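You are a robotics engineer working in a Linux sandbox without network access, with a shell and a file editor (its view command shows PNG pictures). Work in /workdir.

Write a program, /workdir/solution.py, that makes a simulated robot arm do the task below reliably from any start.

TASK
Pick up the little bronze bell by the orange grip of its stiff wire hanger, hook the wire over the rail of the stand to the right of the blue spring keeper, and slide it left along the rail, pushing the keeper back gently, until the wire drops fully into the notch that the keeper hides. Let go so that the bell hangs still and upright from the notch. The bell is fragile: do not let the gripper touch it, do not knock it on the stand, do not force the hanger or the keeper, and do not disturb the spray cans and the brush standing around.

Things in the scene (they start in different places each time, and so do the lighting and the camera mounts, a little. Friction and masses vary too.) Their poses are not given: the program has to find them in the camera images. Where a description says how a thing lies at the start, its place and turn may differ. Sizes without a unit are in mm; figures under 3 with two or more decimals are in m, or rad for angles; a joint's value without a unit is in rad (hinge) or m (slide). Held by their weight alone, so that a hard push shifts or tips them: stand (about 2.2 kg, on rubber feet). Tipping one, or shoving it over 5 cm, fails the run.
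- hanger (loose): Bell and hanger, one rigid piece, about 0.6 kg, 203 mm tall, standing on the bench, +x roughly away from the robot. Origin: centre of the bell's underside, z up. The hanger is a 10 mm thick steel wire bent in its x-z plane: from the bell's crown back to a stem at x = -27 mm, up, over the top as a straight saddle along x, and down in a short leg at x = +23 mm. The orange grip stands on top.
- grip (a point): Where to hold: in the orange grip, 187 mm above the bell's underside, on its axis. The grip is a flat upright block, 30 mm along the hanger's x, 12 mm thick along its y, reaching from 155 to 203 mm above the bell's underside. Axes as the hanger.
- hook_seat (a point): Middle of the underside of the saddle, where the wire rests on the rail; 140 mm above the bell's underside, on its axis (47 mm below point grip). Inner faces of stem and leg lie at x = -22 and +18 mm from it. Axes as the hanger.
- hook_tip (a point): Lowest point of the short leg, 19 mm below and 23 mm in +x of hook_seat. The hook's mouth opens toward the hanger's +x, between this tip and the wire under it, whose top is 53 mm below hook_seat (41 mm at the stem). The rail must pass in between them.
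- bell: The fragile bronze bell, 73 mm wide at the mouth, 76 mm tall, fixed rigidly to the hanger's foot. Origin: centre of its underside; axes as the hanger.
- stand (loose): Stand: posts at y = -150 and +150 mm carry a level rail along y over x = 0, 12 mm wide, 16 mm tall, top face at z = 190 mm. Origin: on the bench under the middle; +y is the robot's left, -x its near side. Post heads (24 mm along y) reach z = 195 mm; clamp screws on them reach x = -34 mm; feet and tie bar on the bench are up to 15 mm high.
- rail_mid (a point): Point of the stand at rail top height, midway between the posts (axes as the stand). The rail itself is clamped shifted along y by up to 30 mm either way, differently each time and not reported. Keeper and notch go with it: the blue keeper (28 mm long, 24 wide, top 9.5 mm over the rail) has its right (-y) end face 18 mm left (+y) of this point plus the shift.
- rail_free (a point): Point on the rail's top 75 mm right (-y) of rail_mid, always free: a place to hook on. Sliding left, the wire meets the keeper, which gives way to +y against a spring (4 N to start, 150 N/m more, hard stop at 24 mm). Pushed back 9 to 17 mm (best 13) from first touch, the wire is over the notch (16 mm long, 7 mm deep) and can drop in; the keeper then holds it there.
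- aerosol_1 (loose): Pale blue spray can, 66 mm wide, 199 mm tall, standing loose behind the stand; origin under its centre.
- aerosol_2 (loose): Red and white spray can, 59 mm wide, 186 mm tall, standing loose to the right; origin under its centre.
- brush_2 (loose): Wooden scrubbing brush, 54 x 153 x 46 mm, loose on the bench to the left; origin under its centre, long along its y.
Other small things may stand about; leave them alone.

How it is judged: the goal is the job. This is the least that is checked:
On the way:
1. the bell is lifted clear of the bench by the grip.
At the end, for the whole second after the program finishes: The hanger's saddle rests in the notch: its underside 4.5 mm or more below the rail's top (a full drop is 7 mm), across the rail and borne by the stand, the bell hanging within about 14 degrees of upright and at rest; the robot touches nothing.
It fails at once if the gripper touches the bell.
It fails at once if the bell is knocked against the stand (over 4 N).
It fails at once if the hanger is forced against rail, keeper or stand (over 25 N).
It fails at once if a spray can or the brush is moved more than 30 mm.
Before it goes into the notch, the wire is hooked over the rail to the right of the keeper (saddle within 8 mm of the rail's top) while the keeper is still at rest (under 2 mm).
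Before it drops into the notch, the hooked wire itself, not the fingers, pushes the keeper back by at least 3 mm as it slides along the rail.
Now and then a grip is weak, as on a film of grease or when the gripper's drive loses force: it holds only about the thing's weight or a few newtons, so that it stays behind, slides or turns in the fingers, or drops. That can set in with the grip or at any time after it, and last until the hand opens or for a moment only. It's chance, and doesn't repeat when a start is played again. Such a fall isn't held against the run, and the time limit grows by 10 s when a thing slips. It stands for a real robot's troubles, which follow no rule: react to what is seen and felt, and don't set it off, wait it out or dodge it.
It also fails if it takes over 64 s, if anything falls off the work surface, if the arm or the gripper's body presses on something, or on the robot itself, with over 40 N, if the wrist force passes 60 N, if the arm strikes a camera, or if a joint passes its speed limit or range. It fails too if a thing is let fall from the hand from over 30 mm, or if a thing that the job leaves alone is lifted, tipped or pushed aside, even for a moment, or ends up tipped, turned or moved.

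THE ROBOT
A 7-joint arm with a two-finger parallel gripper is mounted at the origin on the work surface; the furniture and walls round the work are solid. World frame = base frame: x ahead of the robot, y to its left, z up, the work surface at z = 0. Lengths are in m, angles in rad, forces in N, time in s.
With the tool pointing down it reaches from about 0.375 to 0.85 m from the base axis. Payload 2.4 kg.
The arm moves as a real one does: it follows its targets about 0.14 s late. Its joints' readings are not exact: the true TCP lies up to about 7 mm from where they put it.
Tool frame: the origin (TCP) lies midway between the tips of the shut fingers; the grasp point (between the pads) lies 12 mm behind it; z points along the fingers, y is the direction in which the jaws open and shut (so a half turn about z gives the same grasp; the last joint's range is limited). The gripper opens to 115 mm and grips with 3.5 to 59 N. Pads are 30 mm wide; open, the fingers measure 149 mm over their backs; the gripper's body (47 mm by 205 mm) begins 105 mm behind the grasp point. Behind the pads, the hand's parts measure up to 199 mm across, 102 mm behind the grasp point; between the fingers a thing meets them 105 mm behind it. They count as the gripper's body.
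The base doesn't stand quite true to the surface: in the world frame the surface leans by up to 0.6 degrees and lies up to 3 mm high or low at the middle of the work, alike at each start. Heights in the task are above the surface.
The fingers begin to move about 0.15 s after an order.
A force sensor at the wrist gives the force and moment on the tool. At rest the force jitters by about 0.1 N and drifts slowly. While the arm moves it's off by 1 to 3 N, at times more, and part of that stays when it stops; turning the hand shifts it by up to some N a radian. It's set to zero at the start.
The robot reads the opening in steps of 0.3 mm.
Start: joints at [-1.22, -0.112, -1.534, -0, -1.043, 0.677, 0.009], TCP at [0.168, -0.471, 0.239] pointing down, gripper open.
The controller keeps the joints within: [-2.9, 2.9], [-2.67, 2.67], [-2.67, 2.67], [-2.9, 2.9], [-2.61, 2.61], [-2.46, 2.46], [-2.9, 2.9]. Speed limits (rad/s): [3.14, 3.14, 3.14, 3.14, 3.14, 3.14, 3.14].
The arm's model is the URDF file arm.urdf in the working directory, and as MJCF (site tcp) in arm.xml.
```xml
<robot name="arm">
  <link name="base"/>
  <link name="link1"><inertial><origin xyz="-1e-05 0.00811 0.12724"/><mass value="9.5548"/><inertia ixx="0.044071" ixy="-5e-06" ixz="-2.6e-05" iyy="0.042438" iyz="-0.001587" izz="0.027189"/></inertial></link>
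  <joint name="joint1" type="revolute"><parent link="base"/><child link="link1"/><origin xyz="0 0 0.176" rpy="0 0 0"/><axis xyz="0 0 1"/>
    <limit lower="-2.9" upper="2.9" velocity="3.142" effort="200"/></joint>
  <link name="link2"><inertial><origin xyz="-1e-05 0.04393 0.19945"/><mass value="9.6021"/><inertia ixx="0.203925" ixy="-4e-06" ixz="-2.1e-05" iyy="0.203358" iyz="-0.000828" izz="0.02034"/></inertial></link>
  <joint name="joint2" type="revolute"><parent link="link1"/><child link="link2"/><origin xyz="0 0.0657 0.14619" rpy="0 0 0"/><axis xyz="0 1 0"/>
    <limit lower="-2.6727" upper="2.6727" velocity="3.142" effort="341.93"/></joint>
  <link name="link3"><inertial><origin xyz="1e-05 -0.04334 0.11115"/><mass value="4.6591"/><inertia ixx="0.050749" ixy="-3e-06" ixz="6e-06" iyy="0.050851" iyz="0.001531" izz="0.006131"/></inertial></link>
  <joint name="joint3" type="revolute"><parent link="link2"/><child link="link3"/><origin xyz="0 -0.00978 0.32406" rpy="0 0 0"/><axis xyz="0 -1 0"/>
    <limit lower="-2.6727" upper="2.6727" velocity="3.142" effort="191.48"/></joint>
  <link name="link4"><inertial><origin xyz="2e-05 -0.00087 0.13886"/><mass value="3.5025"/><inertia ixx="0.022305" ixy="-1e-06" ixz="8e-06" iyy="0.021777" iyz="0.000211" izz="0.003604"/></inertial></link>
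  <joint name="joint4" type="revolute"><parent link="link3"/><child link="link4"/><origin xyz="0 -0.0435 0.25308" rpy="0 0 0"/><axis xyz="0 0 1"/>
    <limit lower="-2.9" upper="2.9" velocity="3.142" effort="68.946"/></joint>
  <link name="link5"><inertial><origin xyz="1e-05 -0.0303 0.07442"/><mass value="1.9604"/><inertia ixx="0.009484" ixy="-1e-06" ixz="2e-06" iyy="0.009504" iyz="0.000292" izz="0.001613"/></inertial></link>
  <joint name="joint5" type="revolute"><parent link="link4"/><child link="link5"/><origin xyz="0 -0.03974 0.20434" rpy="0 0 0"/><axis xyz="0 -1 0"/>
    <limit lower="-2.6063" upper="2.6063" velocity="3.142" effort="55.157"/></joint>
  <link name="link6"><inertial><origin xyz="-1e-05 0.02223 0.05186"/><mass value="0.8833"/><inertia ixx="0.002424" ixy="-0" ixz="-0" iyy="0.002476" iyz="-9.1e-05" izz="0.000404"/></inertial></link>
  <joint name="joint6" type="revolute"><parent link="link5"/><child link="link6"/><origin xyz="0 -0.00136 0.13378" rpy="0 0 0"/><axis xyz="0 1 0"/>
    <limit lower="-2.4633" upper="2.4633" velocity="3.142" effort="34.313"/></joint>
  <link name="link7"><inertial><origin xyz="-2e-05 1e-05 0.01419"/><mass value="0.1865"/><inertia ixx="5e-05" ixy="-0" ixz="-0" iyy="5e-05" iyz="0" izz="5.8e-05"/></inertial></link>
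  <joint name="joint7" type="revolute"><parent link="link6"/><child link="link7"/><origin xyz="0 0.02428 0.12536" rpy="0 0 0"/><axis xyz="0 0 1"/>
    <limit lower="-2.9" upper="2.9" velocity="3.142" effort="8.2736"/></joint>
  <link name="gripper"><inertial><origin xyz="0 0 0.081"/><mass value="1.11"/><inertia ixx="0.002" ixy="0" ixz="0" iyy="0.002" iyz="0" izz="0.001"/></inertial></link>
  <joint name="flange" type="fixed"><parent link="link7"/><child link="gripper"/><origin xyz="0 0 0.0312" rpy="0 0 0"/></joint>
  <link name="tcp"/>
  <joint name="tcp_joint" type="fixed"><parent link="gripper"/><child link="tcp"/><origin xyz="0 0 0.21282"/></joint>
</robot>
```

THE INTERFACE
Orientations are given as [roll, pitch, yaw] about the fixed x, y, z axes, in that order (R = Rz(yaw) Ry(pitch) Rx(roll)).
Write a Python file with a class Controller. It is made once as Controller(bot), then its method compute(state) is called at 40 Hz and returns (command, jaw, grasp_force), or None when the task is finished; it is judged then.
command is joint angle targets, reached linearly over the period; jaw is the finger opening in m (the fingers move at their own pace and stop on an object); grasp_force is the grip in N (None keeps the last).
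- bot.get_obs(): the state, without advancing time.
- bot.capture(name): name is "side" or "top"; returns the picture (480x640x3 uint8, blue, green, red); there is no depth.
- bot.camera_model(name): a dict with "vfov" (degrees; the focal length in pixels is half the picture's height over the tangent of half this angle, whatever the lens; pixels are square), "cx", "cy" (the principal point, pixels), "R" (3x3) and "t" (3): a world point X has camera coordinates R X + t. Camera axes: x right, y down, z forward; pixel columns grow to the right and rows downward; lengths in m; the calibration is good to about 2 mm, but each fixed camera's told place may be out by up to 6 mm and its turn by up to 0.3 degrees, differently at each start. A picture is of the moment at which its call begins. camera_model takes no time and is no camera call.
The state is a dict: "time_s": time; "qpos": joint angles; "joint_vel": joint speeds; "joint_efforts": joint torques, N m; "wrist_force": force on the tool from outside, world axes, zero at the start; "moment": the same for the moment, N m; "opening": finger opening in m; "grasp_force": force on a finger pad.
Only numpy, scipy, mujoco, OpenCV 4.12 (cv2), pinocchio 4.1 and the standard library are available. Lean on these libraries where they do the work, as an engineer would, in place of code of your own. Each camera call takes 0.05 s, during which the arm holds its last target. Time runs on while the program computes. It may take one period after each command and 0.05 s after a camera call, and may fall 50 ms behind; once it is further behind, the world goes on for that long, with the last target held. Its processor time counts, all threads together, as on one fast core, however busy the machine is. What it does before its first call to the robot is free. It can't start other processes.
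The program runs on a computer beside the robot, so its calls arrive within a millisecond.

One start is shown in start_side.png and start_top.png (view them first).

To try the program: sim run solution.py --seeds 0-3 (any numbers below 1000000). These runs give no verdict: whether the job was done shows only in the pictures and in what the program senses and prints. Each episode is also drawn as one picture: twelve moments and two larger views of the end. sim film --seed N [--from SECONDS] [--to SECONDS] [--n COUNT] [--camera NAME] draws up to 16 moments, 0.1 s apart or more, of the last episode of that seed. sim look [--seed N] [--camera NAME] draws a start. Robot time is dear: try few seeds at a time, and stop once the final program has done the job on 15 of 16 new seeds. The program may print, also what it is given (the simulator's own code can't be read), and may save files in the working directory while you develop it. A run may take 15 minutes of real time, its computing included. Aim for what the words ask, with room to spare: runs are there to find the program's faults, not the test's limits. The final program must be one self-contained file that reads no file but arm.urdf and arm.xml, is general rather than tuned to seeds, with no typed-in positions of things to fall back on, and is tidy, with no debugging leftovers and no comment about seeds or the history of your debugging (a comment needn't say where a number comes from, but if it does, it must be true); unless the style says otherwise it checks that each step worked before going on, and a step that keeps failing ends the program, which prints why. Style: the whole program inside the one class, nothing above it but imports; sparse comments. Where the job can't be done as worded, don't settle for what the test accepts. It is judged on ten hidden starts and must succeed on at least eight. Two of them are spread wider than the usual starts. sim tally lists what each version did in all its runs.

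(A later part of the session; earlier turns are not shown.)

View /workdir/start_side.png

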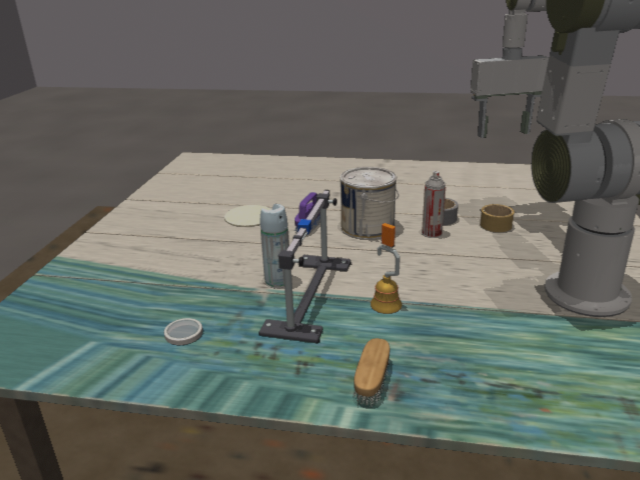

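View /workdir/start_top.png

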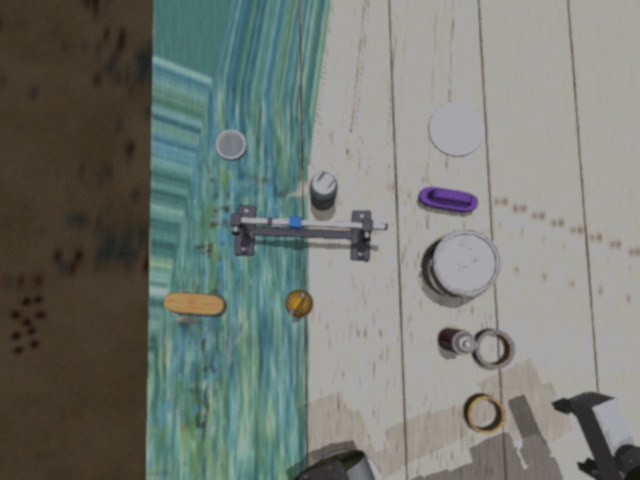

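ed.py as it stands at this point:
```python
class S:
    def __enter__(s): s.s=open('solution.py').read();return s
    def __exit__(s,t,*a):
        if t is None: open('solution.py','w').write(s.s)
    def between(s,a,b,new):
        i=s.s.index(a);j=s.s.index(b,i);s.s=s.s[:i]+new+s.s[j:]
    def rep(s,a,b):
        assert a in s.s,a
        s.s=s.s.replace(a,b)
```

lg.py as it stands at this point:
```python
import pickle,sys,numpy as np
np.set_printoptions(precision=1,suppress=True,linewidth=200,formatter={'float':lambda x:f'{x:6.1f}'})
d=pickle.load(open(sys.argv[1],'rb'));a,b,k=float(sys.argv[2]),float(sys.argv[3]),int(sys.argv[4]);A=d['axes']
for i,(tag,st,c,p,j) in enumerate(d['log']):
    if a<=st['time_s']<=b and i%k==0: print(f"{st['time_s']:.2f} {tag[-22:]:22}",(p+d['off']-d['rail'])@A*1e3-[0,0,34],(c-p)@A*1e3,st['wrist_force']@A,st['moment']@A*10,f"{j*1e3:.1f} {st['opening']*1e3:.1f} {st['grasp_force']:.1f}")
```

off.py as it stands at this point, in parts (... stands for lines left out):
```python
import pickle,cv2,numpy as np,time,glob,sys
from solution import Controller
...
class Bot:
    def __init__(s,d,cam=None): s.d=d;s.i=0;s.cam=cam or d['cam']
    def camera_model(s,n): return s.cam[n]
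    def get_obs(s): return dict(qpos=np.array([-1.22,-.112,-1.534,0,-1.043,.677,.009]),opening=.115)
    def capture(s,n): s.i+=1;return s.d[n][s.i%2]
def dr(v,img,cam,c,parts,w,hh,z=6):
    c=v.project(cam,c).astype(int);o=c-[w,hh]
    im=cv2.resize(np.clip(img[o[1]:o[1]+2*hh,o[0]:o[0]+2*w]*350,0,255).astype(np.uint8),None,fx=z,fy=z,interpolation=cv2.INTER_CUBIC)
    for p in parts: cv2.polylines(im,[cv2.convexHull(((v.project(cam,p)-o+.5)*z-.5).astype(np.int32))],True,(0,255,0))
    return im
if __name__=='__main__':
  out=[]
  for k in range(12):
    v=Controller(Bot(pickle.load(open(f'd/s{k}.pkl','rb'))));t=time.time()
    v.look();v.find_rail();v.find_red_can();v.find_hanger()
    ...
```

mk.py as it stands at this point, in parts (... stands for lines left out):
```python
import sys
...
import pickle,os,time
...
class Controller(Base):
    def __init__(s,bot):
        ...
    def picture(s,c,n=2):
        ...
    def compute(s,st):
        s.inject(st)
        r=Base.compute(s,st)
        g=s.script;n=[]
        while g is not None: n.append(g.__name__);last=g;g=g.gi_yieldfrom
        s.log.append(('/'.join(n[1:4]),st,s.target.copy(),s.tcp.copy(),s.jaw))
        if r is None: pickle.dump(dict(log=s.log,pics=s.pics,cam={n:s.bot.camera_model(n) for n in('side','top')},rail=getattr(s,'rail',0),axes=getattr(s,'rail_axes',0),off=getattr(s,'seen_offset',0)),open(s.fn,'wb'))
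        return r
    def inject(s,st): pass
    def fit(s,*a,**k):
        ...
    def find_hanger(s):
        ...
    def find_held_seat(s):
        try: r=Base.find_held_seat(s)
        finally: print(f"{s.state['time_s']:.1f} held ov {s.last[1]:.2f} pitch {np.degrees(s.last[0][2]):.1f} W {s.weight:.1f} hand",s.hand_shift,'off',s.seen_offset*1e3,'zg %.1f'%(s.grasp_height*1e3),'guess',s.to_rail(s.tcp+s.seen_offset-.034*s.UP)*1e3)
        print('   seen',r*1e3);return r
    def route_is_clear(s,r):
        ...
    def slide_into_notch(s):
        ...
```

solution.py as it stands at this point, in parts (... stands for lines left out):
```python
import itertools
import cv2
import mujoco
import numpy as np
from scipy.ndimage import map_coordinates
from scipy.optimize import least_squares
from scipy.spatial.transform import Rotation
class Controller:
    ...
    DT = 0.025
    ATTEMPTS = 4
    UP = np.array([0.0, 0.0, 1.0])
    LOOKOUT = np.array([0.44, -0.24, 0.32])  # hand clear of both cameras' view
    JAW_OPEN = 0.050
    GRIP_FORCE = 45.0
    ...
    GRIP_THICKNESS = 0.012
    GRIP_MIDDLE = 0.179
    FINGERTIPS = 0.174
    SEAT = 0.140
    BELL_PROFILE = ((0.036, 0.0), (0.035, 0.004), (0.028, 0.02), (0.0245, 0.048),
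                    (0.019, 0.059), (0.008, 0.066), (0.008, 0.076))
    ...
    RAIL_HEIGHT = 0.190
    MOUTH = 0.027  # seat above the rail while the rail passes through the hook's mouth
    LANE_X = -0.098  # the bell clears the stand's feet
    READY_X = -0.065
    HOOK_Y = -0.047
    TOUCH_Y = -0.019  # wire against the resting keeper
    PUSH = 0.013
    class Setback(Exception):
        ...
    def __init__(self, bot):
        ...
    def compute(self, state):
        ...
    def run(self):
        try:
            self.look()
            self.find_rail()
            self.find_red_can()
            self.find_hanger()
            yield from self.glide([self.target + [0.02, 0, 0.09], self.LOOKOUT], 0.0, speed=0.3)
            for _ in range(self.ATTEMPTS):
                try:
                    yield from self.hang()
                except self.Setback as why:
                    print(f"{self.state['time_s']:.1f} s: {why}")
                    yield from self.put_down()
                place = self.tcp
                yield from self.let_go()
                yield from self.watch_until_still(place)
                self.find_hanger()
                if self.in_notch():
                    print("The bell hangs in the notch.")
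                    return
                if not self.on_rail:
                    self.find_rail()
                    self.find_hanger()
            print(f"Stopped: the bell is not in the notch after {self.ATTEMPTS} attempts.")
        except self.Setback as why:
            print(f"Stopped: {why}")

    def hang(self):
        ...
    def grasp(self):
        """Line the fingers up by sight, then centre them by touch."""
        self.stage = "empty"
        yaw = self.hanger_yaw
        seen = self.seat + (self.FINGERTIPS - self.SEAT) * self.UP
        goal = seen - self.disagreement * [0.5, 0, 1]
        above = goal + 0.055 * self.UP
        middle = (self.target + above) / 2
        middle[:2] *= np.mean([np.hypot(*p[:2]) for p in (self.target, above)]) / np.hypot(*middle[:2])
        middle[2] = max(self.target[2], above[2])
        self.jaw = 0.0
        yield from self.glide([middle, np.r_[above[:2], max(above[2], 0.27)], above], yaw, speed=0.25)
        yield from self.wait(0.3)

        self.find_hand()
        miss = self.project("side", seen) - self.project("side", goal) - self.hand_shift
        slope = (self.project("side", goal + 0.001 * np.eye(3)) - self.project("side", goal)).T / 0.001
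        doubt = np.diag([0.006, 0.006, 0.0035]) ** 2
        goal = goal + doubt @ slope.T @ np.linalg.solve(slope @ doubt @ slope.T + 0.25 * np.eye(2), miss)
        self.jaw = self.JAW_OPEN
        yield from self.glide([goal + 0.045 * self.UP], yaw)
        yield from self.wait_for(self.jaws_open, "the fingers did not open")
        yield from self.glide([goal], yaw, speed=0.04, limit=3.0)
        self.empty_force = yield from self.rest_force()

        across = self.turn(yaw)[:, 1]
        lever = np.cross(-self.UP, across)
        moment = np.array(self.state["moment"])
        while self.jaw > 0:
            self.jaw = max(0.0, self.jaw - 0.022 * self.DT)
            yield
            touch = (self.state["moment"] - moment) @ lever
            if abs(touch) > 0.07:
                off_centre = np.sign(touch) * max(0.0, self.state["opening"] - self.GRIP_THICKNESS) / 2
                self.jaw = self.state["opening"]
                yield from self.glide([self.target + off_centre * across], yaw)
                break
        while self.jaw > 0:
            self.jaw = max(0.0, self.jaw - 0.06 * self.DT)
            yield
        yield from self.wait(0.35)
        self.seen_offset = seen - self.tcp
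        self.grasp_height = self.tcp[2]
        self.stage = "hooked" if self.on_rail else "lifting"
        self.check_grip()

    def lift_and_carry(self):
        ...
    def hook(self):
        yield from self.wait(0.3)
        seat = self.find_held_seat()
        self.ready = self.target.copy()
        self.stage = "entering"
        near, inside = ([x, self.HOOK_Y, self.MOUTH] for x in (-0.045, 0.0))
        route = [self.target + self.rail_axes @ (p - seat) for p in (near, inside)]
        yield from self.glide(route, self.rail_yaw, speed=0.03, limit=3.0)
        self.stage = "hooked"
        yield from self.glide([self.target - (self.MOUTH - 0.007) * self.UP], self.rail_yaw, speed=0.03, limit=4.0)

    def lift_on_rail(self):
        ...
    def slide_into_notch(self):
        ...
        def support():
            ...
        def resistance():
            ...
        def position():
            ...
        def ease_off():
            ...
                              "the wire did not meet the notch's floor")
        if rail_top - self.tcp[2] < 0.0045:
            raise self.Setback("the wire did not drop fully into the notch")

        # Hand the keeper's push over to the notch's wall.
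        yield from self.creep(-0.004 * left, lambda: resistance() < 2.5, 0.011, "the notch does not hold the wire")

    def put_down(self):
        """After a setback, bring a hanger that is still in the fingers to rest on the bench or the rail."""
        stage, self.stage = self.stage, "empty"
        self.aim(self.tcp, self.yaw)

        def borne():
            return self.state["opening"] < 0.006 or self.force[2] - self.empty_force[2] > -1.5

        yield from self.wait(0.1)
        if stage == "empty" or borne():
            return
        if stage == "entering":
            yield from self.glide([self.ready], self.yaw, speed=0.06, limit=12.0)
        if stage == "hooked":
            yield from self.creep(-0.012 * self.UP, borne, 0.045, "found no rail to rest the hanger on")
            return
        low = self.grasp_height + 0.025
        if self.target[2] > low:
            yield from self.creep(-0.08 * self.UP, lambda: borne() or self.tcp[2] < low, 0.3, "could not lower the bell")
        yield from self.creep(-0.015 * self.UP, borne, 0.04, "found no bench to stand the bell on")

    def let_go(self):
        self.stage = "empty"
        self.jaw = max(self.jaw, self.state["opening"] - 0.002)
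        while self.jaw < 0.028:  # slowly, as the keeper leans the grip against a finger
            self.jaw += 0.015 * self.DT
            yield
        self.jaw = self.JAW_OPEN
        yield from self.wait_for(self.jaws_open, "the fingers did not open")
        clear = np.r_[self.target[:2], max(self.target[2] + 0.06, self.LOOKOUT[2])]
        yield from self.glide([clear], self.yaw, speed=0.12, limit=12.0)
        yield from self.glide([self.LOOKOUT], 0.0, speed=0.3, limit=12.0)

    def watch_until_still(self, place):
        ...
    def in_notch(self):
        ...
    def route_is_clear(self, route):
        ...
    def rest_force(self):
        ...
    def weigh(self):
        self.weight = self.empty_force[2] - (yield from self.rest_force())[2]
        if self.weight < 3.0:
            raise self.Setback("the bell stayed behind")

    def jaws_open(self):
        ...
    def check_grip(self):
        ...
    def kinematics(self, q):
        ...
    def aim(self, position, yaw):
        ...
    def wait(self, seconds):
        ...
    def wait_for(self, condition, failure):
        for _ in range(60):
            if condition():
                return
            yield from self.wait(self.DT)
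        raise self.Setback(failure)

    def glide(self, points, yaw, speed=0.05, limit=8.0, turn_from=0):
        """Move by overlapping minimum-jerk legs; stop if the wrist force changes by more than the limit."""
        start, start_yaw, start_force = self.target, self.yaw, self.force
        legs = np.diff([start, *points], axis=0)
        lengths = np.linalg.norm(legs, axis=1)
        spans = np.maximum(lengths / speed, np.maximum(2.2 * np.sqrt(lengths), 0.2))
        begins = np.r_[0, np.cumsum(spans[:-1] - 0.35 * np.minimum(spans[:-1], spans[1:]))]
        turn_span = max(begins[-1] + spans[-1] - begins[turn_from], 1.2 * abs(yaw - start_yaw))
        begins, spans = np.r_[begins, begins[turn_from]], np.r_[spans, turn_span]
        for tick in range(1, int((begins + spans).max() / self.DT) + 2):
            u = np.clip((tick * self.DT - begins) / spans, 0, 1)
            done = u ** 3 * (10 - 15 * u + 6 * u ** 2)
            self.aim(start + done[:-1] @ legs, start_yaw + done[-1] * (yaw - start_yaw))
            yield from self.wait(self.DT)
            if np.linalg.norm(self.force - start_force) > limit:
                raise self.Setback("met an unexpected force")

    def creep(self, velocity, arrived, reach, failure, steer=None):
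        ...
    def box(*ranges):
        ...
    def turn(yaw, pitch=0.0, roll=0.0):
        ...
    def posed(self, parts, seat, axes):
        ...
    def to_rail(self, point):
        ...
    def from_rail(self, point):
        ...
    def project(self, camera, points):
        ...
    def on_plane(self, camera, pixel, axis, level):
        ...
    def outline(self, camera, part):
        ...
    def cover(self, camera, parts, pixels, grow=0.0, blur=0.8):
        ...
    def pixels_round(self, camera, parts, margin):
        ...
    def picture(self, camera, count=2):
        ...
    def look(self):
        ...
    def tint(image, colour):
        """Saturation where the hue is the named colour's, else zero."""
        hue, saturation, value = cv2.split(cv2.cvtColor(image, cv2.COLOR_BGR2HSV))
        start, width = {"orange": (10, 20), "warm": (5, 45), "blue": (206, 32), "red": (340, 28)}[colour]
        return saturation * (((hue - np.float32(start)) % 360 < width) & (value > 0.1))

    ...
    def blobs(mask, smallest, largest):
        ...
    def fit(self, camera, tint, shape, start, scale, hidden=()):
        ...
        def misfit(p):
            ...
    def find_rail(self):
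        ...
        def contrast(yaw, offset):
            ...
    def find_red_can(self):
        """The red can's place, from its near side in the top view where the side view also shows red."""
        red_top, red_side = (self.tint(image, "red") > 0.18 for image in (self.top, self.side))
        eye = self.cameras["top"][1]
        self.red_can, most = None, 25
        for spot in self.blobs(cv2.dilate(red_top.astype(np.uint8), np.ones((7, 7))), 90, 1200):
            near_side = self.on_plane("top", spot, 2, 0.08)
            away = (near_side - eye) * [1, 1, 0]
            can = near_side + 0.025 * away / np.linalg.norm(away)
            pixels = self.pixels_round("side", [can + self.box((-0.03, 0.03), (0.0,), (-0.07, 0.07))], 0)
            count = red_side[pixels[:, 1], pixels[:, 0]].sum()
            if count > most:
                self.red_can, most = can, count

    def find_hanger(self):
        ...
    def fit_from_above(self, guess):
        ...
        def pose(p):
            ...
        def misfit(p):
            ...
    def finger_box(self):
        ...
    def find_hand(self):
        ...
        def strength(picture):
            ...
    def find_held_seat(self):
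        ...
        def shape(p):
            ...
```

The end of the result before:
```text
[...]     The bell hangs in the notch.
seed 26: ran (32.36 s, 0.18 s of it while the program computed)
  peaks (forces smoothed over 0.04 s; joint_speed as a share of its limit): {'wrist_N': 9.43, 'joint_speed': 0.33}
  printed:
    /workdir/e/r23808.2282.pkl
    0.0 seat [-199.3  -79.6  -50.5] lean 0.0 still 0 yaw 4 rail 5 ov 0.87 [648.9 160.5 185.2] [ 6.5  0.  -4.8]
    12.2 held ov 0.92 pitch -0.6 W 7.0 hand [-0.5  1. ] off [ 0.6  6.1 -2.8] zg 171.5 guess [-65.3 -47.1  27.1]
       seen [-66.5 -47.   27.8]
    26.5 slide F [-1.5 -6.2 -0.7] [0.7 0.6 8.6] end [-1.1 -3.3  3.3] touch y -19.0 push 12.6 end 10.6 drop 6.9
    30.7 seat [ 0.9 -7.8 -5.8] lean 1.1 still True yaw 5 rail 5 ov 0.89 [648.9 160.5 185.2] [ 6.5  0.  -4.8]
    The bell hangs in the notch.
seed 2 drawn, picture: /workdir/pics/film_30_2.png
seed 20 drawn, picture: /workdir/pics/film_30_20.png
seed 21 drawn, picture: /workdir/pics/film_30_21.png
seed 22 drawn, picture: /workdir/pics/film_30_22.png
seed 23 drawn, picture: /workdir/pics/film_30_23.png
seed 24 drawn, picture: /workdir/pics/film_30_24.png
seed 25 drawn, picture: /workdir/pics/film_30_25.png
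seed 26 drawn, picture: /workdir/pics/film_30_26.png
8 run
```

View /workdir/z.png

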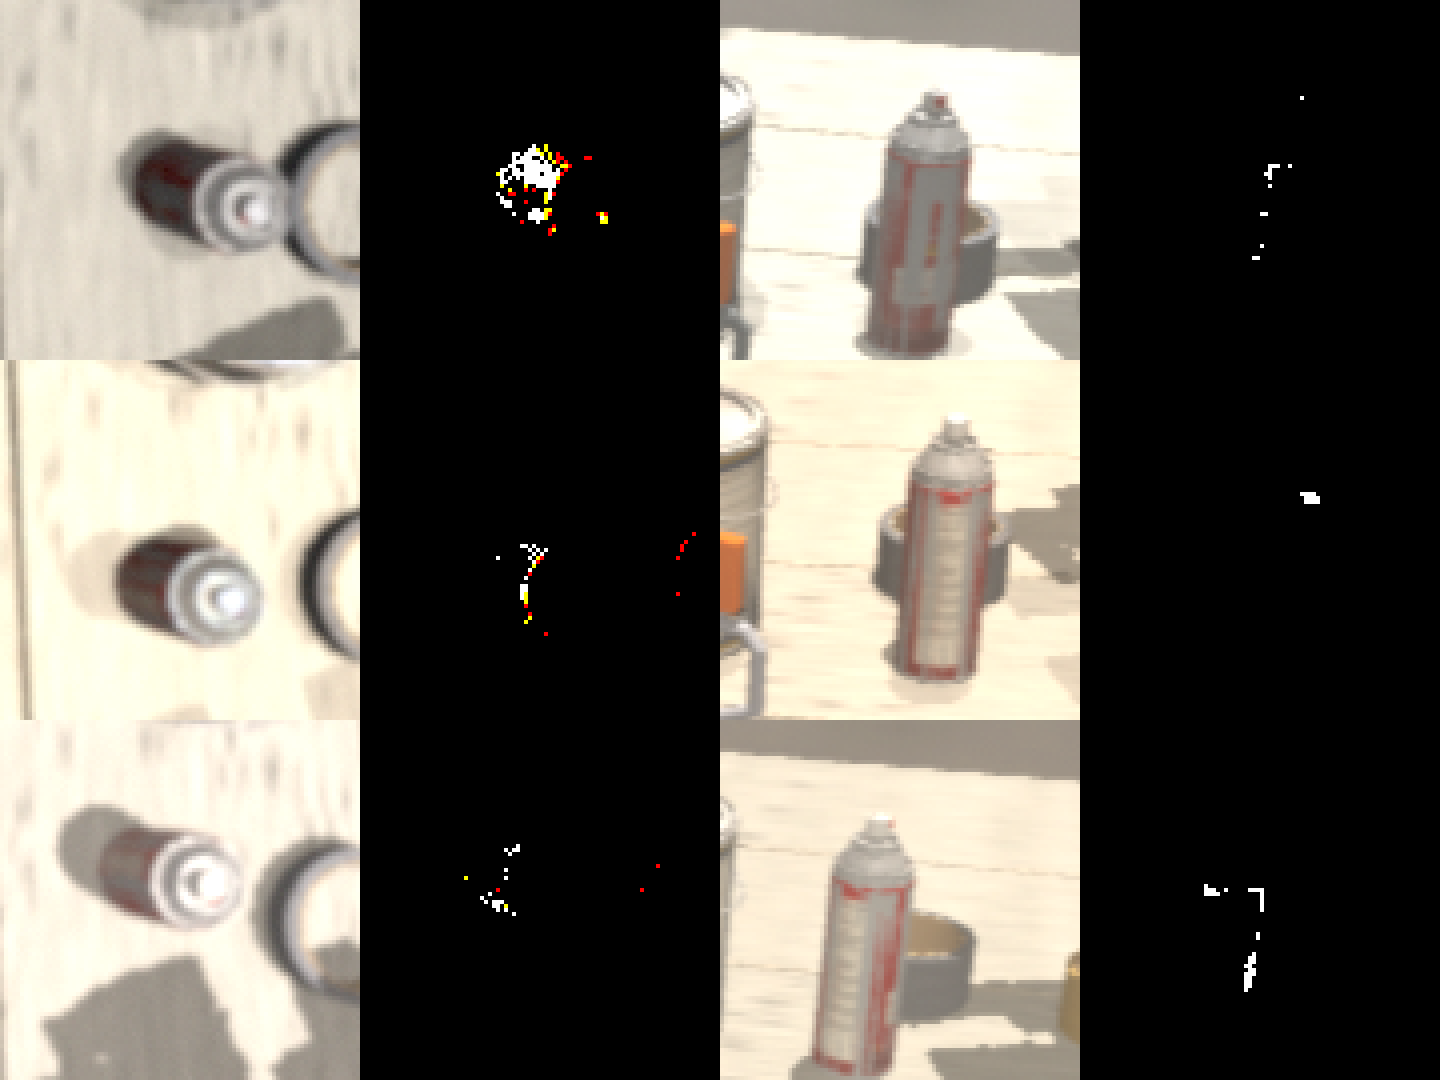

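```bash
cd /workdir; python - <<'E'
from ed import S
with S() as s:
    s.rep('"red": (340, 28)','"red": (340, 37)')
    s.rep('''            self.find_red_can()
            self.find_hanger()
''','''            self.find_hanger()
            self.find_red_can()
''')
    s.rep("if count > most:","if count > most and np.hypot(*(can - self.seat)[:2]) > 0.06:")
    s.rep("self.weight < 3.0","self.weight < 4.0")
    s.between('    def put_down','    def let_go','''    def put_down(self):
        """After a setback, bring a hanger that is still in the fingers to rest on the bench or the rail."""
        stage, self.stage = self.stage, "empty"
        self.aim(self.target + np.clip(self.tcp - self.target, -0.008, 0.008), self.yaw)
        yield from self.wait(0.15)
        if stage == "empty":
            return

        def lost():
            return self.state["opening"] < 0.006

        def borne():
            return lost() or self.force[2] - self.empty_force[2] > -1.0

        if stage == "entering":
            before, inside = self.entry
            hooked = (inside - self.tcp) @ self.rail_axes[:, 0] < 0.014
            stage = "hooked" if hooked else "carrying"
            yield from self.glide([inside if hooked else before], self.yaw, speed=0.06, limit=9.0, until=lost)
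        if stage == "carrying":
            low = min(self.target[2], self.grasp_height + 0.035)
            yield from self.glide([np.r_[self.target[:2], low]], self.yaw, speed=0.12, limit=12.0, until=lost)
        yield from self.creep(-0.015 * self.UP, borne, 0.05, "found nothing to rest the hanger on")

''')
    s.between('        self.ready = self.target.copy()','        self.stage = "hooked"\n','''        near, inside = (self.target + self.rail_axes @ ([x, self.HOOK_Y, self.MOUTH] - seat) for x in (-0.045, 0.0))
        self.stage, self.entry = "entering", (self.target, inside)
        yield from self.glide([near, inside], self.rail_yaw, speed=0.03, limit=3.0)
''')
    s.rep("limit=8.0, turn_from=0):","limit=8.0, turn_from=0, until=None):")
    s.rep('''            u = np.clip((tick''','''            if until and until():
                return
            u = np.clip((tick''')
o=open('off.py').read().replace('v.find_red_can();v.find_hanger()','v.find_hanger();v.find_red_can()');open('off.py','w').write(o)
E
OMP_NUM_THREADS=1 python off.py | cut -c 100-
cat > inj.py <<'E'
    t0=None;over=False
    def inject(s,st):
        if s.t0 is None and hasattr(s,'seen_offset') and s.stage!='empty':
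            x,y,z=s.to_rail(s.tcp+s.seen_offset)-[0,0,.034]
            if COND: s.t0=st['time_s'];print(f'weak from {s.t0:.1f}',np.array([x,y,z])*1e3)
        if s.t0 and (s.jaw>.02 or st['time_s']>s.t0+DUR): s.over=True
        s.GRIP_FORCE=45.
        if s.t0 and MASK and st['time_s']<s.t0+DUR+.5 and s.jaw<.02: st['grasp_force']=45.
    _c=compute
    def compute(s,st):
        r=s._c(st)
        if r and s.t0 and not s.over: return r[0],(r[1] if JAW is None or r[1]>0 else JAW),3.5
        return r
E
mkinj(){ sed "s/COND/$2/;s/DUR/$3/g;s/MASK/$4/;s/JAW/${5:-None}/g" inj.py > i.py; python mk.py i.py; cp dev.py dev_$1.py; }
mkinj a "True" 99 True; mkinj b "s.stage=='carrying' and z>.025" 99 True; mkinj c "s.stage=='hooked' and y>-.035" 99 False;  mkinj d "s.stage=='hooked' and y>-.016" 99 True
i=30; for k in a b c d; do sim run dev_$k.py --seeds $i; i=$((i+1)); done
```

```text
   80. ] 0.40
53.5 -264.6   80. ] 0.36
3.2   80. ] 0.37
[ 395.9 -276.6   80. ] 0.39
190.    80. ] 0.47
7 -198.3   80. ] 0.35
 -203.4   80. ] 0.42
 -271.5   80. ] 0.38
45.9   80. ] 0.37
9.1 -213.2   80. ] 0.36
  -248.3   80. ] 0.39
.7 -269.    80. ] 0.35
seed 30: ran (43.56 s, 0.48 s of it while the program computed)
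  peaks (forces smoothed over 0.04 s; joint_speed as a share of its limit): {'wrist_N': 8.93, 'joint_speed': 0.39}
  printed:
    /workdir/e/r23938.0331.pkl
    0.0 seat [-123.2  -86.5  -50.1] lean 0.0 still 0 yaw -13 rail 2 ov 0.88 [573.6  73.6 188.5] [13.5  0.  -1.5]
    weak from 8.6 [-123.2  -86.5  -50.1]
    9.6 s: the bell stayed behind
    14.1 seat [-124.2  -86.1  -50.3] lean 0.0 still True yaw -10 rail 2 ov 0.87 [573.6  73.6 188.5] [13.5  0.  -1.5]
    14.1 seat [-124.2  -86.2  -50.4] lean 0.0 still True yaw -10 rail 2 ov 0.87 [573.6  73.7 188.6] [13.4  0.  -1.4]
    24.0 held ov 0.90 pitch -0.2 W 6.3 hand [-3. -3.] off [ 8.5 -1.6  4.4] zg 167.7 guess [-65.4 -47.4  27. ]
       seen [-65.6 -47.4  27.8]
    37.9 slide F [-1.5 -6.2 -0.9] [0.5 0.2 8.1] end [-0.6 -3.4  2.4] touch y -20.6 push 12.4 end 10.6 drop 6.7
    41.9 seat [ 2.  -9.1 -6.4] lean 1.3 still True yaw 4 rail 2 ov 0.88 [573.6  73.7 188.6] [13.4  0.  -1.4]
    The bell hangs in the notch.
seed 30 drawn, picture: /workdir/pics/film_31_30.png
1 run
seed 31: ran (57.02 s, 0.27 s of it while the program computed)
  peaks (forces smoothed over 0.04 s; joint_speed as a share of its limit): {'wrist_N': 8.38, 'joint_speed': 0.33}
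  printed:
    /workdir/e/r24011.5581.pkl
    0.0 seat [-232.9 -333.6  -48.6] lean 0.0 still 0 yaw 27 rail -1 ov 0.86 [685.6 177.2 192.3] [-10.7   0.    2.3]
    weak from 9.9 [-231.4 -334.2   25.7]
    13.8 held ov 0.91 pitch -3.4 W 6.3 hand [ 1. -3.] off [-4.2  0.4  6.9] zg 170.8 guess [-65.3 -47.1  26.6]
       seen [-64.9 -47.1  23.3]
    23.3 s: the grip is not flat between the fingers
    32.1 seat [ -5.  -18.4  -0.3] lean 0.1 still False yaw -1 rail -1 ov 0.87 [685.6 177.2 192.3] [-10.7   0.    2.3]
    41.0 held ov 0.91 pitch -1.2 W 6.1 hand [ 1.5 -3. ] off [-2.6  5.7  5.2] zg 220.8 guess [ -5.3 -46.9   3.9]
       seen [ -3.8 -46.9   4.2]
    50.0 s: the keeper did not give way
    55.4 seat [-0.2 -7.3 -5.9] lean 1.1 still True yaw -2 rail -1 ov 0.88 [685.6 177.2 192.3] [-10.7   0.    2.3]
    The bell hangs in the notch.
seed 31 drawn, picture: /workdir/pics/film_32_31.png
1 run
seed 32: ran (50.69 s, 0.24 s of it while the program computed)
  peaks (forces smoothed over 0.04 s; joint_speed as a share of its limit): {'wrist_N': 9.13, 'joint_speed': 0.36}
  printed:
    /workdir/e/r24116.2377.pkl
    0.0 seat [-168.5 -170.1  -51.5] lean 0.0 still 0 yaw 20 rail -4 ov 0.87 [619.  268.2 188.4] [ 1.   0.  -1.6]
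    12.2 held ov 0.92 pitch -0.4 W 7.1 hand [-1.5  0.5] off [-0.9 11.1 -0.9] zg 171.8 guess [-65.1 -47.5  26.4]
       seen [-67.2 -47.7  26.7]
    weak from 19.8 [  2.1 -34.8  -1.6]
    19.8 s: the fingers are not holding firmly
    24.9 seat [ -0.2 -30.1  -0.1] lean 0.2 still True yaw -6 rail -4 ov 0.89 [619.  268.2 188.4] [ 1.   0.  -1.6]
    33.1 held ov 0.91 pitch -0.8 W 7.1 hand [-1.5  0.5] off [ 4.4 13.9 -1.3] zg 223.6 guess [ -0.5 -47.2   4.1]
       seen [ -0.1 -47.2   4.3]
    44.6 slide F [-2.  -6.3 -0.7] [0.8 0.2 8.4] end [-0.4 -3.3  1.5] touch y -17.5 push 13.2 end 10.7 drop 6.7
    49.1 seat [ 1.3 -7.9 -6.6] lean 2.1 still True yaw -6 rail -4 ov 0.88 [619.  268.2 188.4] [ 1.   0.  -1.6]
    The bell hangs in the notch.
seed 32 drawn, picture: /workdir/pics/film_33_32.png
1 run
seed 33: ran (57.03 s, 0.25 s of it while the program computed)
  peaks (forces smoothed over 0.04 s; joint_speed as a share of its limit): {'wrist_N': 7.82, 'joint_speed': 0.42}
  printed:
    /workdir/e/r24200.4840.pkl
    0.0 seat [-267.5  -88.3  -51.6] lean 0.0 still 0 yaw -36 rail -6 ov 0.87 [695.5  80.6 184.1] [-1.9  0.  -5.9]
    13.1 held ov 0.91 pitch 0.4 W 5.2 hand [1. 1.] off [ 0.5  0.8 -3.5] zg 170.1 guess [-65.2 -46.9  27.2]
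       seen [-63.2 -46.7  27.2]
    weak from 22.7 [ -1.8 -15.8  -0.9]
    22.9 s: the grip is not flat between the fingers
    31.5 seat [ -2.7 -20.1   0.5] lean 4.1 still False yaw -3 rail -6 ov 0.87 [695.5  80.6 184.1] [-1.9  0.  -5.9]
    40.2 held ov 0.92 pitch -0.3 W 5.2 hand [1.5 0.5] off [-2.5  4.7 -3.5] zg 222.1 guess [ -3.4 -46.5   4.2]
       seen [ -2.3 -46.4   2.6]
    51.3 slide F [-0.9 -6.2 -0.3] [0.8 0.4 6.8] end [-0.6 -3.5  2.7] touch y -19.4 push 12.5 end 10.9 drop 6.9
    55.4 seat [ 0.2 -8.7 -6.4] lean 0.9 still True yaw -5 rail -6 ov 0.88 [695.5  80.6 184.1] [-1.9  0.  -5.9]
    The bell hangs in the notch.
seed 33 drawn, picture: /workdir/pics/film_34_33.png
1 run
```

```bash
cd /workdir; python lg.py e/r24011.5581.pkl 44.5 50.6 5; python lg.py e/r24011.5581.pkl 21.8 25 5;  python lg.py e/r24011.5581.pkl 35.5 39 6
```

View /workdir/pics/film_32_31.png

```text
44.52 notch/slide_into_notch [  -1.6  -42.9    1.1] [   0.1    2.4    0.2] [  -1.6    0.1   -6.5] [   0.1    0.6   -0.1] 0.0 11.9 45.0
44.64 notch/slide_into_notch [  -1.8  -41.1    1.1] [   0.4    1.9    0.2] [  -1.6   -0.0   -6.3] [   0.3    0.6   -0.1] 0.0 11.9 45.0
44.77 notch/slide_into_notch [  -2.0  -39.7    1.1] [   0.6    1.7    0.2] [  -1.9   -0.1   -6.4] [   0.2    0.6   -0.1] 0.0 11.9 45.0
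44.89 notch/slide_into_notch [  -1.9  -38.3    1.1] [   0.5    1.6    0.2] [  -1.9    0.2   -6.3] [   0.2    0.6   -0.2] 0.0 11.9 45.0
45.02 notch/slide_into_notch [  -1.6  -37.0    1.2] [   0.1    1.5    0.0] [  -1.7    0.3   -6.3] [   0.2    0.4   -0.1] 0.0 11.9 45.0
45.14 notch/slide_into_notch [  -1.6  -35.8    1.2] [   0.2    1.5    0.0] [  -1.5   -0.0   -6.4] [   0.2    0.7   -0.1] 0.0 11.9 45.0
45.27 notch/slide_into_notch [  -1.5  -34.5    1.2] [   0.1    1.5    0.0] [  -1.7    0.2   -6.4] [   0.2    0.5   -0.0] 0.0 11.9 45.0
45.39 notch/slide_into_notch [  -1.5  -33.3    1.2] [   0.1    1.5    0.0] [  -1.8    0.2   -6.5] [   0.2    0.6   -0.0] 0.0 11.9 45.0
45.52 notch/slide_into_notch [  -1.5  -32.0    1.2] [   0.0    1.5    0.0] [  -1.5    0.0   -6.3] [   0.2    0.5   -0.1] 0.0 11.9 45.0
45.64 notch/slide_into_notch [  -1.5  -30.8    1.2] [   0.0    1.5    0.0] [  -1.6    0.1   -6.6] [   0.3    0.6   -0.1] 0.0 11.9 45.0
45.77 notch/slide_into_notch [  -1.5  -29.5    1.2] [   0.0    1.5    0.0] [  -1.7    0.1   -6.6] [   0.3    0.6   -0.0] 0.0 11.9 45.0
45.89 notch/slide_into_notch [  -1.5  -28.2    1.2] [   0.0    1.5    0.0] [  -1.6    0.1   -6.3] [   0.2    0.6   -0.1] 0.0 11.9 45.0
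46.02 notch/slide_into_notch [  -1.5  -27.0    1.2] [   0.0    1.5    0.0] [  -1.5    0.1   -6.6] [   0.2    0.6   -0.1] 0.0 11.9 45.0
46.14 notch/slide_into_notch [  -1.5  -25.7    1.2] [   0.0    1.5    0.0] [  -1.9    0.1   -6.5] [   0.3    0.7   -0.1] 0.0 11.9 45.0
46.27 notch/slide_into_notch [  -1.5  -24.5    1.2] [   0.0    1.5    0.0] [  -1.5    0.1   -6.4] [   0.2    0.6   -0.2] 0.0 11.9 45.0
46.39 notch/slide_into_notch [  -1.5  -23.2    1.2] [   0.0    1.5    0.0] [  -1.8   -0.3   -6.3] [   0.1    0.6   -0.1] 0.0 11.9 45.0
46.52 notch/slide_into_notch [  -1.5  -22.0    1.2] [   0.0    1.5    0.0] [  -1.4    0.3   -6.4] [   0.3    0.6   -0.2] 0.0 11.9 45.0
46.64 notch/slide_into_notch [  -1.5  -20.7    1.2] [   0.0    1.5    0.0] [  -1.5    0.1   -6.5] [   0.2    0.5   -0.1] 0.0 11.9 45.0
46.77 notch/slide_into_notch [  -1.5  -19.5    1.2] [   0.0    1.5    0.0] [  -1.5   -0.2   -6.4] [   0.1    0.5   -0.1] 0.0 11.9 45.0
46.89 notch/slide_into_notch [  -1.5  -18.3    1.2] [   0.0    1.6    0.0] [  -1.7   -0.4   -6.3] [  -1.3    0.3   -0.1] 0.0 11.9 45.0
47.02 notch/slide_into_notch [  -1.5  -18.2    1.2] [   0.0    2.7    0.0] [  -1.4   -2.7   -6.2] [  -7.5   -0.2   -0.1] 0.0 11.9 45.0
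47.14 notch/slide_into_notch [  -1.5  -17.8    1.2] [   0.0   -0.3    0.0] [  -1.5   -4.0   -6.1] [ -10.2   -0.7   -0.0] 0.0 11.9 45.0
47.27 notch/slide_into_notch [  -1.5  -18.1    1.2] [   0.0    0.4    0.0] [  -1.3   -4.1   -6.0] [ -11.1   -0.4    0.1] 0.0 11.9 45.0
47.39 notch/slide_into_notch [  -1.5  -17.8    1.2] [   0.0    1.2    0.0] [  -1.2   -3.9   -6.0] [ -10.5   -0.5   -0.0] 0.0 11.9 45.0
47.52 notch/slide_into_notch [  -1.5  -18.0    1.2] [   0.0    2.8    0.0] [  -1.3   -4.1   -5.7] [ -11.2   -0.5   -0.1] 0.0 11.9 45.0
47.64 notch/slide_into_notch [  -1.5  -17.5    1.2] [   0.0    4.2    0.0] [  -1.2   -4.3   -6.0] [ -12.2   -0.4   -0.1] 0.0 11.9 45.0
47.77 notch/slide_into_notch [  -1.5  -15.3    1.2] [   0.1    4.1    0.0] [  -1.6   -4.4   -6.5] [ -12.2    0.1   -0.1] 0.0 11.9 45.0
47.89 notch/slide_into_notch [  -1.5  -13.0    1.2] [   0.0    3.8    0.1] [  -1.7   -4.9   -6.1] [ -13.1    0.7   -0.1] 0.0 11.9 45.0
48.02 notch/slide_into_notch [  -1.5  -10.6    1.2] [   0.0    3.3    0.1] [  -1.6   -5.4   -6.2] [ -14.2    0.7   -0.1] 0.0 11.9 45.0
48.14 notch/slide_into_notch [  -1.5   -8.6    1.1] [   0.0    2.5    0.1] [  -1.4   -5.5   -6.3] [ -14.8    0.5   -0.1] 0.0 11.9 45.0
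48.27 notch/slide_into_notch [  -1.5   -7.3    1.1] [   0.0    2.0    0.1] [  -1.6   -5.5   -6.1] [ -15.2    0.5    0.0] 0.0 11.9 45.0
48.39 notch/slide_into_notch [  -1.5   -6.5    1.1] [   0.0    1.4    0.1] [  -1.8   -5.6   -6.1] [ -15.6    0.4   -0.0] 0.0 11.9 45.0
48.52 notch/slide_into_notch [  -1.5   -6.2    1.1] [   0.0    1.1    0.1] [  -1.6   -5.7   -6.1] [ -15.7    0.4   -0.1] 0.0 11.9 45.0
48.64 notch/slide_into_notch [  -1.5   -6.1    1.1] [   0.0    1.0    0.1] [  -1.7   -5.8   -6.2] [ -15.8    0.4   -0.0] 0.0 11.9 45.0
48.77 notch/slide_into_notch [  -1.5   -6.1    1.1] [   0.0    1.0    0.1] [  -1.8   -5.9   -6.2] [ -15.8    0.4   -0.1] 0.0 11.9 45.0
48.89 notch/slide_into_notch [  -1.5   -6.1    1.1] [   0.0    1.0    0.1] [  -1.5   -5.8   -6.1] [ -15.7    0.4   -0.1] 0.0 11.9 45.0
49.02 notch/slide_into_notch [  -1.5   -6.1    1.1] [   0.0    1.0    0.1] [  -1.7   -5.8   -6.1] [ -15.8    0.3   -0.2] 0.0 11.9 45.0
49.14 notch/slide_into_notch [  -1.5   -6.1    1.1] [   0.0    1.0    0.1] [  -1.6   -5.8   -6.1] [ -15.9    0.3   -0.0] 0.0 11.9 45.0
49.27 notch/slide_into_notch [  -1.5   -6.1    1.1] [   0.0    1.0    0.1] [  -1.5   -6.1   -6.0] [ -15.8    0.4   -0.2] 0.0 11.9 45.0
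49.39 notch/slide_into_notch [  -1.5   -6.1    1.1] [   0.0    1.0    0.1] [  -1.7   -5.9   -6.2] [ -15.9    0.4   -0.0] 0.0 11.9 45.0
49.52 notch/slide_into_notch [  -1.5   -6.1    1.1] [   0.0    1.0    0.1] [  -1.7   -5.9   -6.2] [ -15.9    0.4   -0.1] 0.0 11.9 45.0
49.64 notch/slide_into_notch [  -1.5   -6.1    1.1] [   0.0    1.0    0.1] [  -1.5   -5.9   -6.1] [ -15.8    0.4   -0.1] 0.0 11.9 45.0
49.77 notch/slide_into_notch [  -1.5   -6.1    1.1] [   0.0    1.0    0.1] [  -1.5   -5.9   -6.2] [ -16.0    0.4   -0.0] 0.0 11.9 45.0
49.89 notch/slide_into_notch [  -1.5   -6.1    1.1] [   0.0    1.0    0.1] [  -1.7   -5.8   -6.2] [ -15.8    0.4   -0.0] 0.0 11.9 45.0
50.02 put_down/wait          [  -1.5   -6.1    1.1] [   0.0    0.0   -0.0] [  -1.7   -5.9   -6.1] [ -15.8    0.3   -0.1] 0.0 11.9 45.0
50.14 put_down/creep/wait    [  -1.5   -6.1    1.1] [  -0.0   -0.0   -0.4] [  -1.7   -5.9   -6.2] [ -15.8    0.4   -0.0] 0.0 11.9 45.0
50.27 put_down/creep/wait    [  -1.5   -6.1    1.1] [   0.0    0.0   -2.3] [  -1.7   -5.7   -6.3] [ -15.8    0.4   -0.1] 0.0 11.9 45.0
50.39 put_down/creep/wait    [  -1.5   -6.1    1.1] [  -0.0    0.0   -4.1] [  -1.6   -5.8   -6.3] [ -15.8    0.4   -0.0] 0.0 11.9 45.0
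50.52 put_down/creep/wait    [  -1.4   -6.1    1.0] [  -0.0   -0.0   -5.9] [  -2.1   -5.8   -5.0] [ -15.8    1.8   -0.1] 0.0 11.9 45.0
21.80 notch/slide_into_notch [   1.3  -21.0    1.3] [   0.0    1.4    0.0] [  -1.7    0.1   -6.6] [   0.2    0.2   -0.0] 0.0 11.9 45.0
21.93 notch/slide_into_notch [   1.3  -19.8    1.3] [   0.0    1.4    0.0] [  -1.9    0.1   -6.6] [   0.2    0.2   -0.0] 0.0 11.9 45.0
22.05 notch/slide_into_notch [   1.3  -18.5    1.3] [   0.0    1.4    0.0] [  -1.8   -0.1   -6.3] [  -1.1    0.1    0.0] 0.0 11.9 45.0
22.18 notch/slide_into_notch [   1.3  -18.0    1.4] [   0.1    2.1   -0.0] [  -1.6   -1.7   -5.9] [  -4.7   -0.2   -0.1] 0.0 12.2 45.0
22.30 notch/slide_into_notch [   1.3  -16.8    1.4] [   0.1    2.2   -0.1] [  -1.7   -2.1   -6.0] [  -5.3    0.1   -0.0] 0.0 12.5 45.0
22.43 notch/slide_into_notch [   1.3  -15.6    1.4] [   0.1    2.2   -0.0] [  -1.6   -2.5   -5.6] [  -6.6    0.3    0.0] 0.0 13.0 45.0
22.55 notch/slide_into_notch [   1.3  -14.5    1.4] [   0.1   -0.2   -0.1] [  -1.7   -3.1   -5.5] [  -7.8    0.4   -0.0] 0.0 13.6 45.0
22.68 notch/slide_into_notch [   1.3  -13.8    1.4] [   0.0   -0.7   -0.1] [  -1.7   -2.2   -5.9] [  -5.8    0.5   -0.0] 0.0 13.9 45.0
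22.80 notch/slide_into_notch [   1.4  -14.3    1.4] [   0.0    0.4   -0.1] [  -1.6   -3.2   -5.5] [  -7.6    0.4   -0.0] 0.0 13.6 45.0
22.93 notch/slide_into_notch [   1.4  -14.0    1.4] [   0.0    1.3   -0.1] [  -1.6   -2.7   -5.6] [  -6.9    0.4   -0.0] 0.0 13.9 45.0
23.05 notch/slide_into_notch [   1.4  -14.1    1.4] [   0.0    3.1   -0.1] [  -1.6   -3.2   -5.3] [  -7.5    0.3   -0.0] 0.0 13.9 45.0
23.18 notch/slide_into_notch [   1.5  -12.8    1.4] [  -0.1    3.8   -0.1] [  -1.9   -4.1   -5.1] [  -9.8    0.9    0.0] 0.0 14.1 45.0
23.30 notch/slide_into_notch [   1.5  -10.6    1.4] [  -0.1    3.7   -0.1] [  -1.8   -4.2   -5.1] [ -10.3    0.8   -0.1] 0.0 15.0 45.0
23.43 put_down/wait          [   1.5   -8.5    1.4] [  -0.0   -1.6    0.1] [  -1.5   -3.7   -4.4] [  -9.9    0.3    0.0] 0.0 15.6 45.0
23.55 put_down/creep/wait    [   1.7   -9.4    1.4] [  -0.2   -0.7   -1.5] [  -1.6   -4.7   -4.8] [ -10.5    0.5   -0.0] 0.0 15.3 45.0
23.68 put_down/creep/wait    [   1.5   -9.0    1.4] [   0.0   -1.1   -3.3] [  -1.7   -4.0   -4.9] [  -9.9    0.7    0.1] 0.0 15.0 45.0
23.80 put_down/creep/wait    [   1.6   -8.9    1.0] [  -0.1   -1.2   -4.8] [  -2.2   -4.3   -3.3] [ -11.0    0.9   -0.0] 0.0 15.3 45.0
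23.93 let_go                 [   1.9   -8.6    0.6] [  -0.4   -1.5    0.1] [  -3.0   -4.4    4.7] [ -11.8    4.1   -0.0] 15.2 15.6 45.0
24.05 let_go                 [   1.9   -8.6    0.6] [  -0.4   -1.5    0.1] [  -3.1   -3.7    4.5] [ -10.1    4.4   -0.1] 17.0 15.6 45.0
24.18 let_go                 [   2.1   -8.8    0.5] [  -0.5   -1.3    0.1] [  -3.0   -3.2    4.4] [  -8.1    4.1    0.0] 18.9 15.8 45.0
24.30 let_go                 [   2.3   -8.9    0.5] [  -0.7   -1.3    0.2] [  -2.5   -2.4    3.4] [  -6.8    2.8    0.0] 20.8 17.5 1.7
24.43 let_go                 [   2.3   -9.3    0.4] [  -0.8   -0.8    0.3] [  -2.7   -2.5    3.2] [  -7.1    3.1   -0.0] 22.7 19.5 1.7
24.55 let_go                 [   2.4   -9.2    0.3] [  -0.8   -0.9    0.3] [  -2.5   -2.1    2.7] [  -5.6    2.5   -0.0] 24.5 21.5 1.3
24.68 let_go                 [   2.2   -9.4    0.3] [  -0.7   -0.8    0.4] [  -2.1   -2.0    1.9] [  -5.4    1.6   -0.0] 26.4 23.2 1.2
24.80 let_go                 [   2.2   -9.1    0.1] [  -0.6   -1.1    0.6] [  -2.0   -0.9    0.9] [  -2.3    1.0   -0.1] 28.3 25.2 0.6
24.93 let_go/wait_for/wait   [   2.0   -9.1    0.0] [  -0.4   -1.0    0.7] [  -1.7   -0.6    0.1] [  -1.7    0.1   -0.0] 50.0 26.9 0.5
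35.57 hang/grasp/glide       [  -4.4   -9.0   43.6] [  -0.8   -0.4   -5.7] [  -1.6    0.2   -0.0] [   0.3    0.2   -0.1] 50.0 50.1 0.0
35.72 hang/grasp/glide       [  -4.9   -9.1   38.3] [  -0.3   -0.3   -9.7] [  -1.6    0.2   -0.1] [   0.4    0.2   -0.2] 50.0 50.1 0.0
35.87 hang/grasp/glide       [  -5.6   -9.3   28.7] [   0.4   -0.1  -11.3] [  -1.5    0.4   -0.2] [   0.4    0.3   -0.1] 50.0 50.1 0.0
36.02 hang/grasp/glide       [  -6.6   -9.6   17.3] [   1.4    0.2   -9.7] [  -1.7    1.0   -0.7] [   0.3    0.2   -0.0] 50.0 50.1 0.0
36.17 hang/grasp/glide       [  -6.4   -9.5    7.5] [   1.2    0.1   -6.0] [  -1.6    0.4   -0.8] [   0.3    0.1   -0.0] 50.0 50.1 0.0
36.32 hang/grasp/glide       [  -5.9   -9.3    1.7] [   0.7   -0.1   -2.1] [  -1.8    0.4   -0.5] [   0.3    0.3   -0.1] 50.0 50.1 0.0
36.47 hang/grasp/rest_force  [  -5.4   -9.5   -0.1] [   0.2    0.0   -0.3] [  -1.7    0.1   -0.3] [   0.3    0.2   -0.2] 50.0 50.1 0.0
36.62 hang/grasp/rest_force  [  -5.1   -9.4   -0.1] [  -0.1   -0.1   -0.3] [  -1.7    0.3   -0.2] [   0.3    0.3   -0.1] 50.0 50.1 0.0
36.77 hang/grasp/rest_force  [  -5.2   -9.3   -0.2] [  -0.0   -0.1   -0.2] [  -1.7    0.1   -0.4] [   0.4    0.2   -0.1] 50.0 50.1 0.0
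36.92 hang/grasp             [  -5.2   -9.4   -0.2] [  -0.0   -0.0   -0.2] [  -1.6    0.2   -0.4] [   0.3    0.4   -0.1] 47.2 50.1 0.0
37.07 hang/grasp             [  -5.2   -9.4   -0.3] [  -0.0   -0.0   -0.1] [  -1.7    0.1   -0.3] [   0.3    0.3   -0.0] 43.9 48.4 0.0
37.22 hang/grasp             [  -5.2   -9.4   -0.3] [  -0.0   -0.0   -0.1] [  -1.6    0.2   -0.4] [   0.3    0.4   -0.0] 40.6 45.3 0.0
37.37 hang/grasp             [  -5.2   -9.4   -0.3] [  -0.0   -0.1   -0.1] [  -1.7    0.3   -0.4] [   0.4    0.3   -0.0] 37.3 41.9 0.0
37.52 hang/grasp             [  -5.2   -9.4   -0.3] [  -0.0   -0.0   -0.1] [  -1.7    0.2   -0.3] [   0.4    0.3   -0.1] 34.0 38.8 0.0
37.67 hang/grasp             [  -5.2   -9.4   -0.3] [  -0.0   -0.0   -0.1] [  -1.6    0.2   -0.5] [   0.3    0.4   -0.1] 30.7 35.4 0.0
37.82 hang/grasp             [  -5.2   -9.4   -0.3] [  -0.0   -0.0   -0.1] [  -1.5    0.2   -0.4] [   0.3    0.3   -0.1] 27.4 32.0 0.0
37.97 hang/grasp/glide       [  -5.2   -9.6   -0.2] [  -0.0   -2.0   -0.2] [  -1.8   -0.6    0.3] [  -1.0    0.7   -0.0] 30.0 28.9 0.2
38.12 hang/grasp/glide       [  -5.2   -9.9   -0.7] [  -0.0   -8.5    0.3] [  -1.6    1.1   -0.3] [   1.3    0.3   -0.1] 30.0 28.6 0.0
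38.27 hang/grasp             [  -4.2  -17.3   -0.4] [  -1.0   -1.2    0.0] [  -1.6   -0.3   -0.6] [  -0.6    0.2   -0.1] 21.0 30.0 0.0
38.42 hang/grasp             [  -4.2  -17.5   -0.1] [  -1.0   -0.9   -0.3] [  -1.5    0.3   -0.4] [   0.4    0.2   -0.0] 12.0 24.6 45.0
38.57 hang/grasp             [  -4.8  -18.2   -0.3] [  -0.4   -0.2   -0.1] [  -1.9   -0.3   -0.3] [  -0.5    0.4   -0.2] 3.0 15.8 45.0
38.72 hang/grasp/wait        [  -4.9  -18.4   -0.3] [  -0.3   -0.0   -0.1] [  -2.0    1.0    0.9] [   2.0    1.1    0.1] 0.0 11.9 45.0
38.87 hang/grasp/wait        [  -5.0  -18.4   -0.3] [  -0.3   -0.0   -0.1] [  -1.7    0.3    0.2] [   1.0    0.6   -0.0] 0.0 11.9 45.0
```

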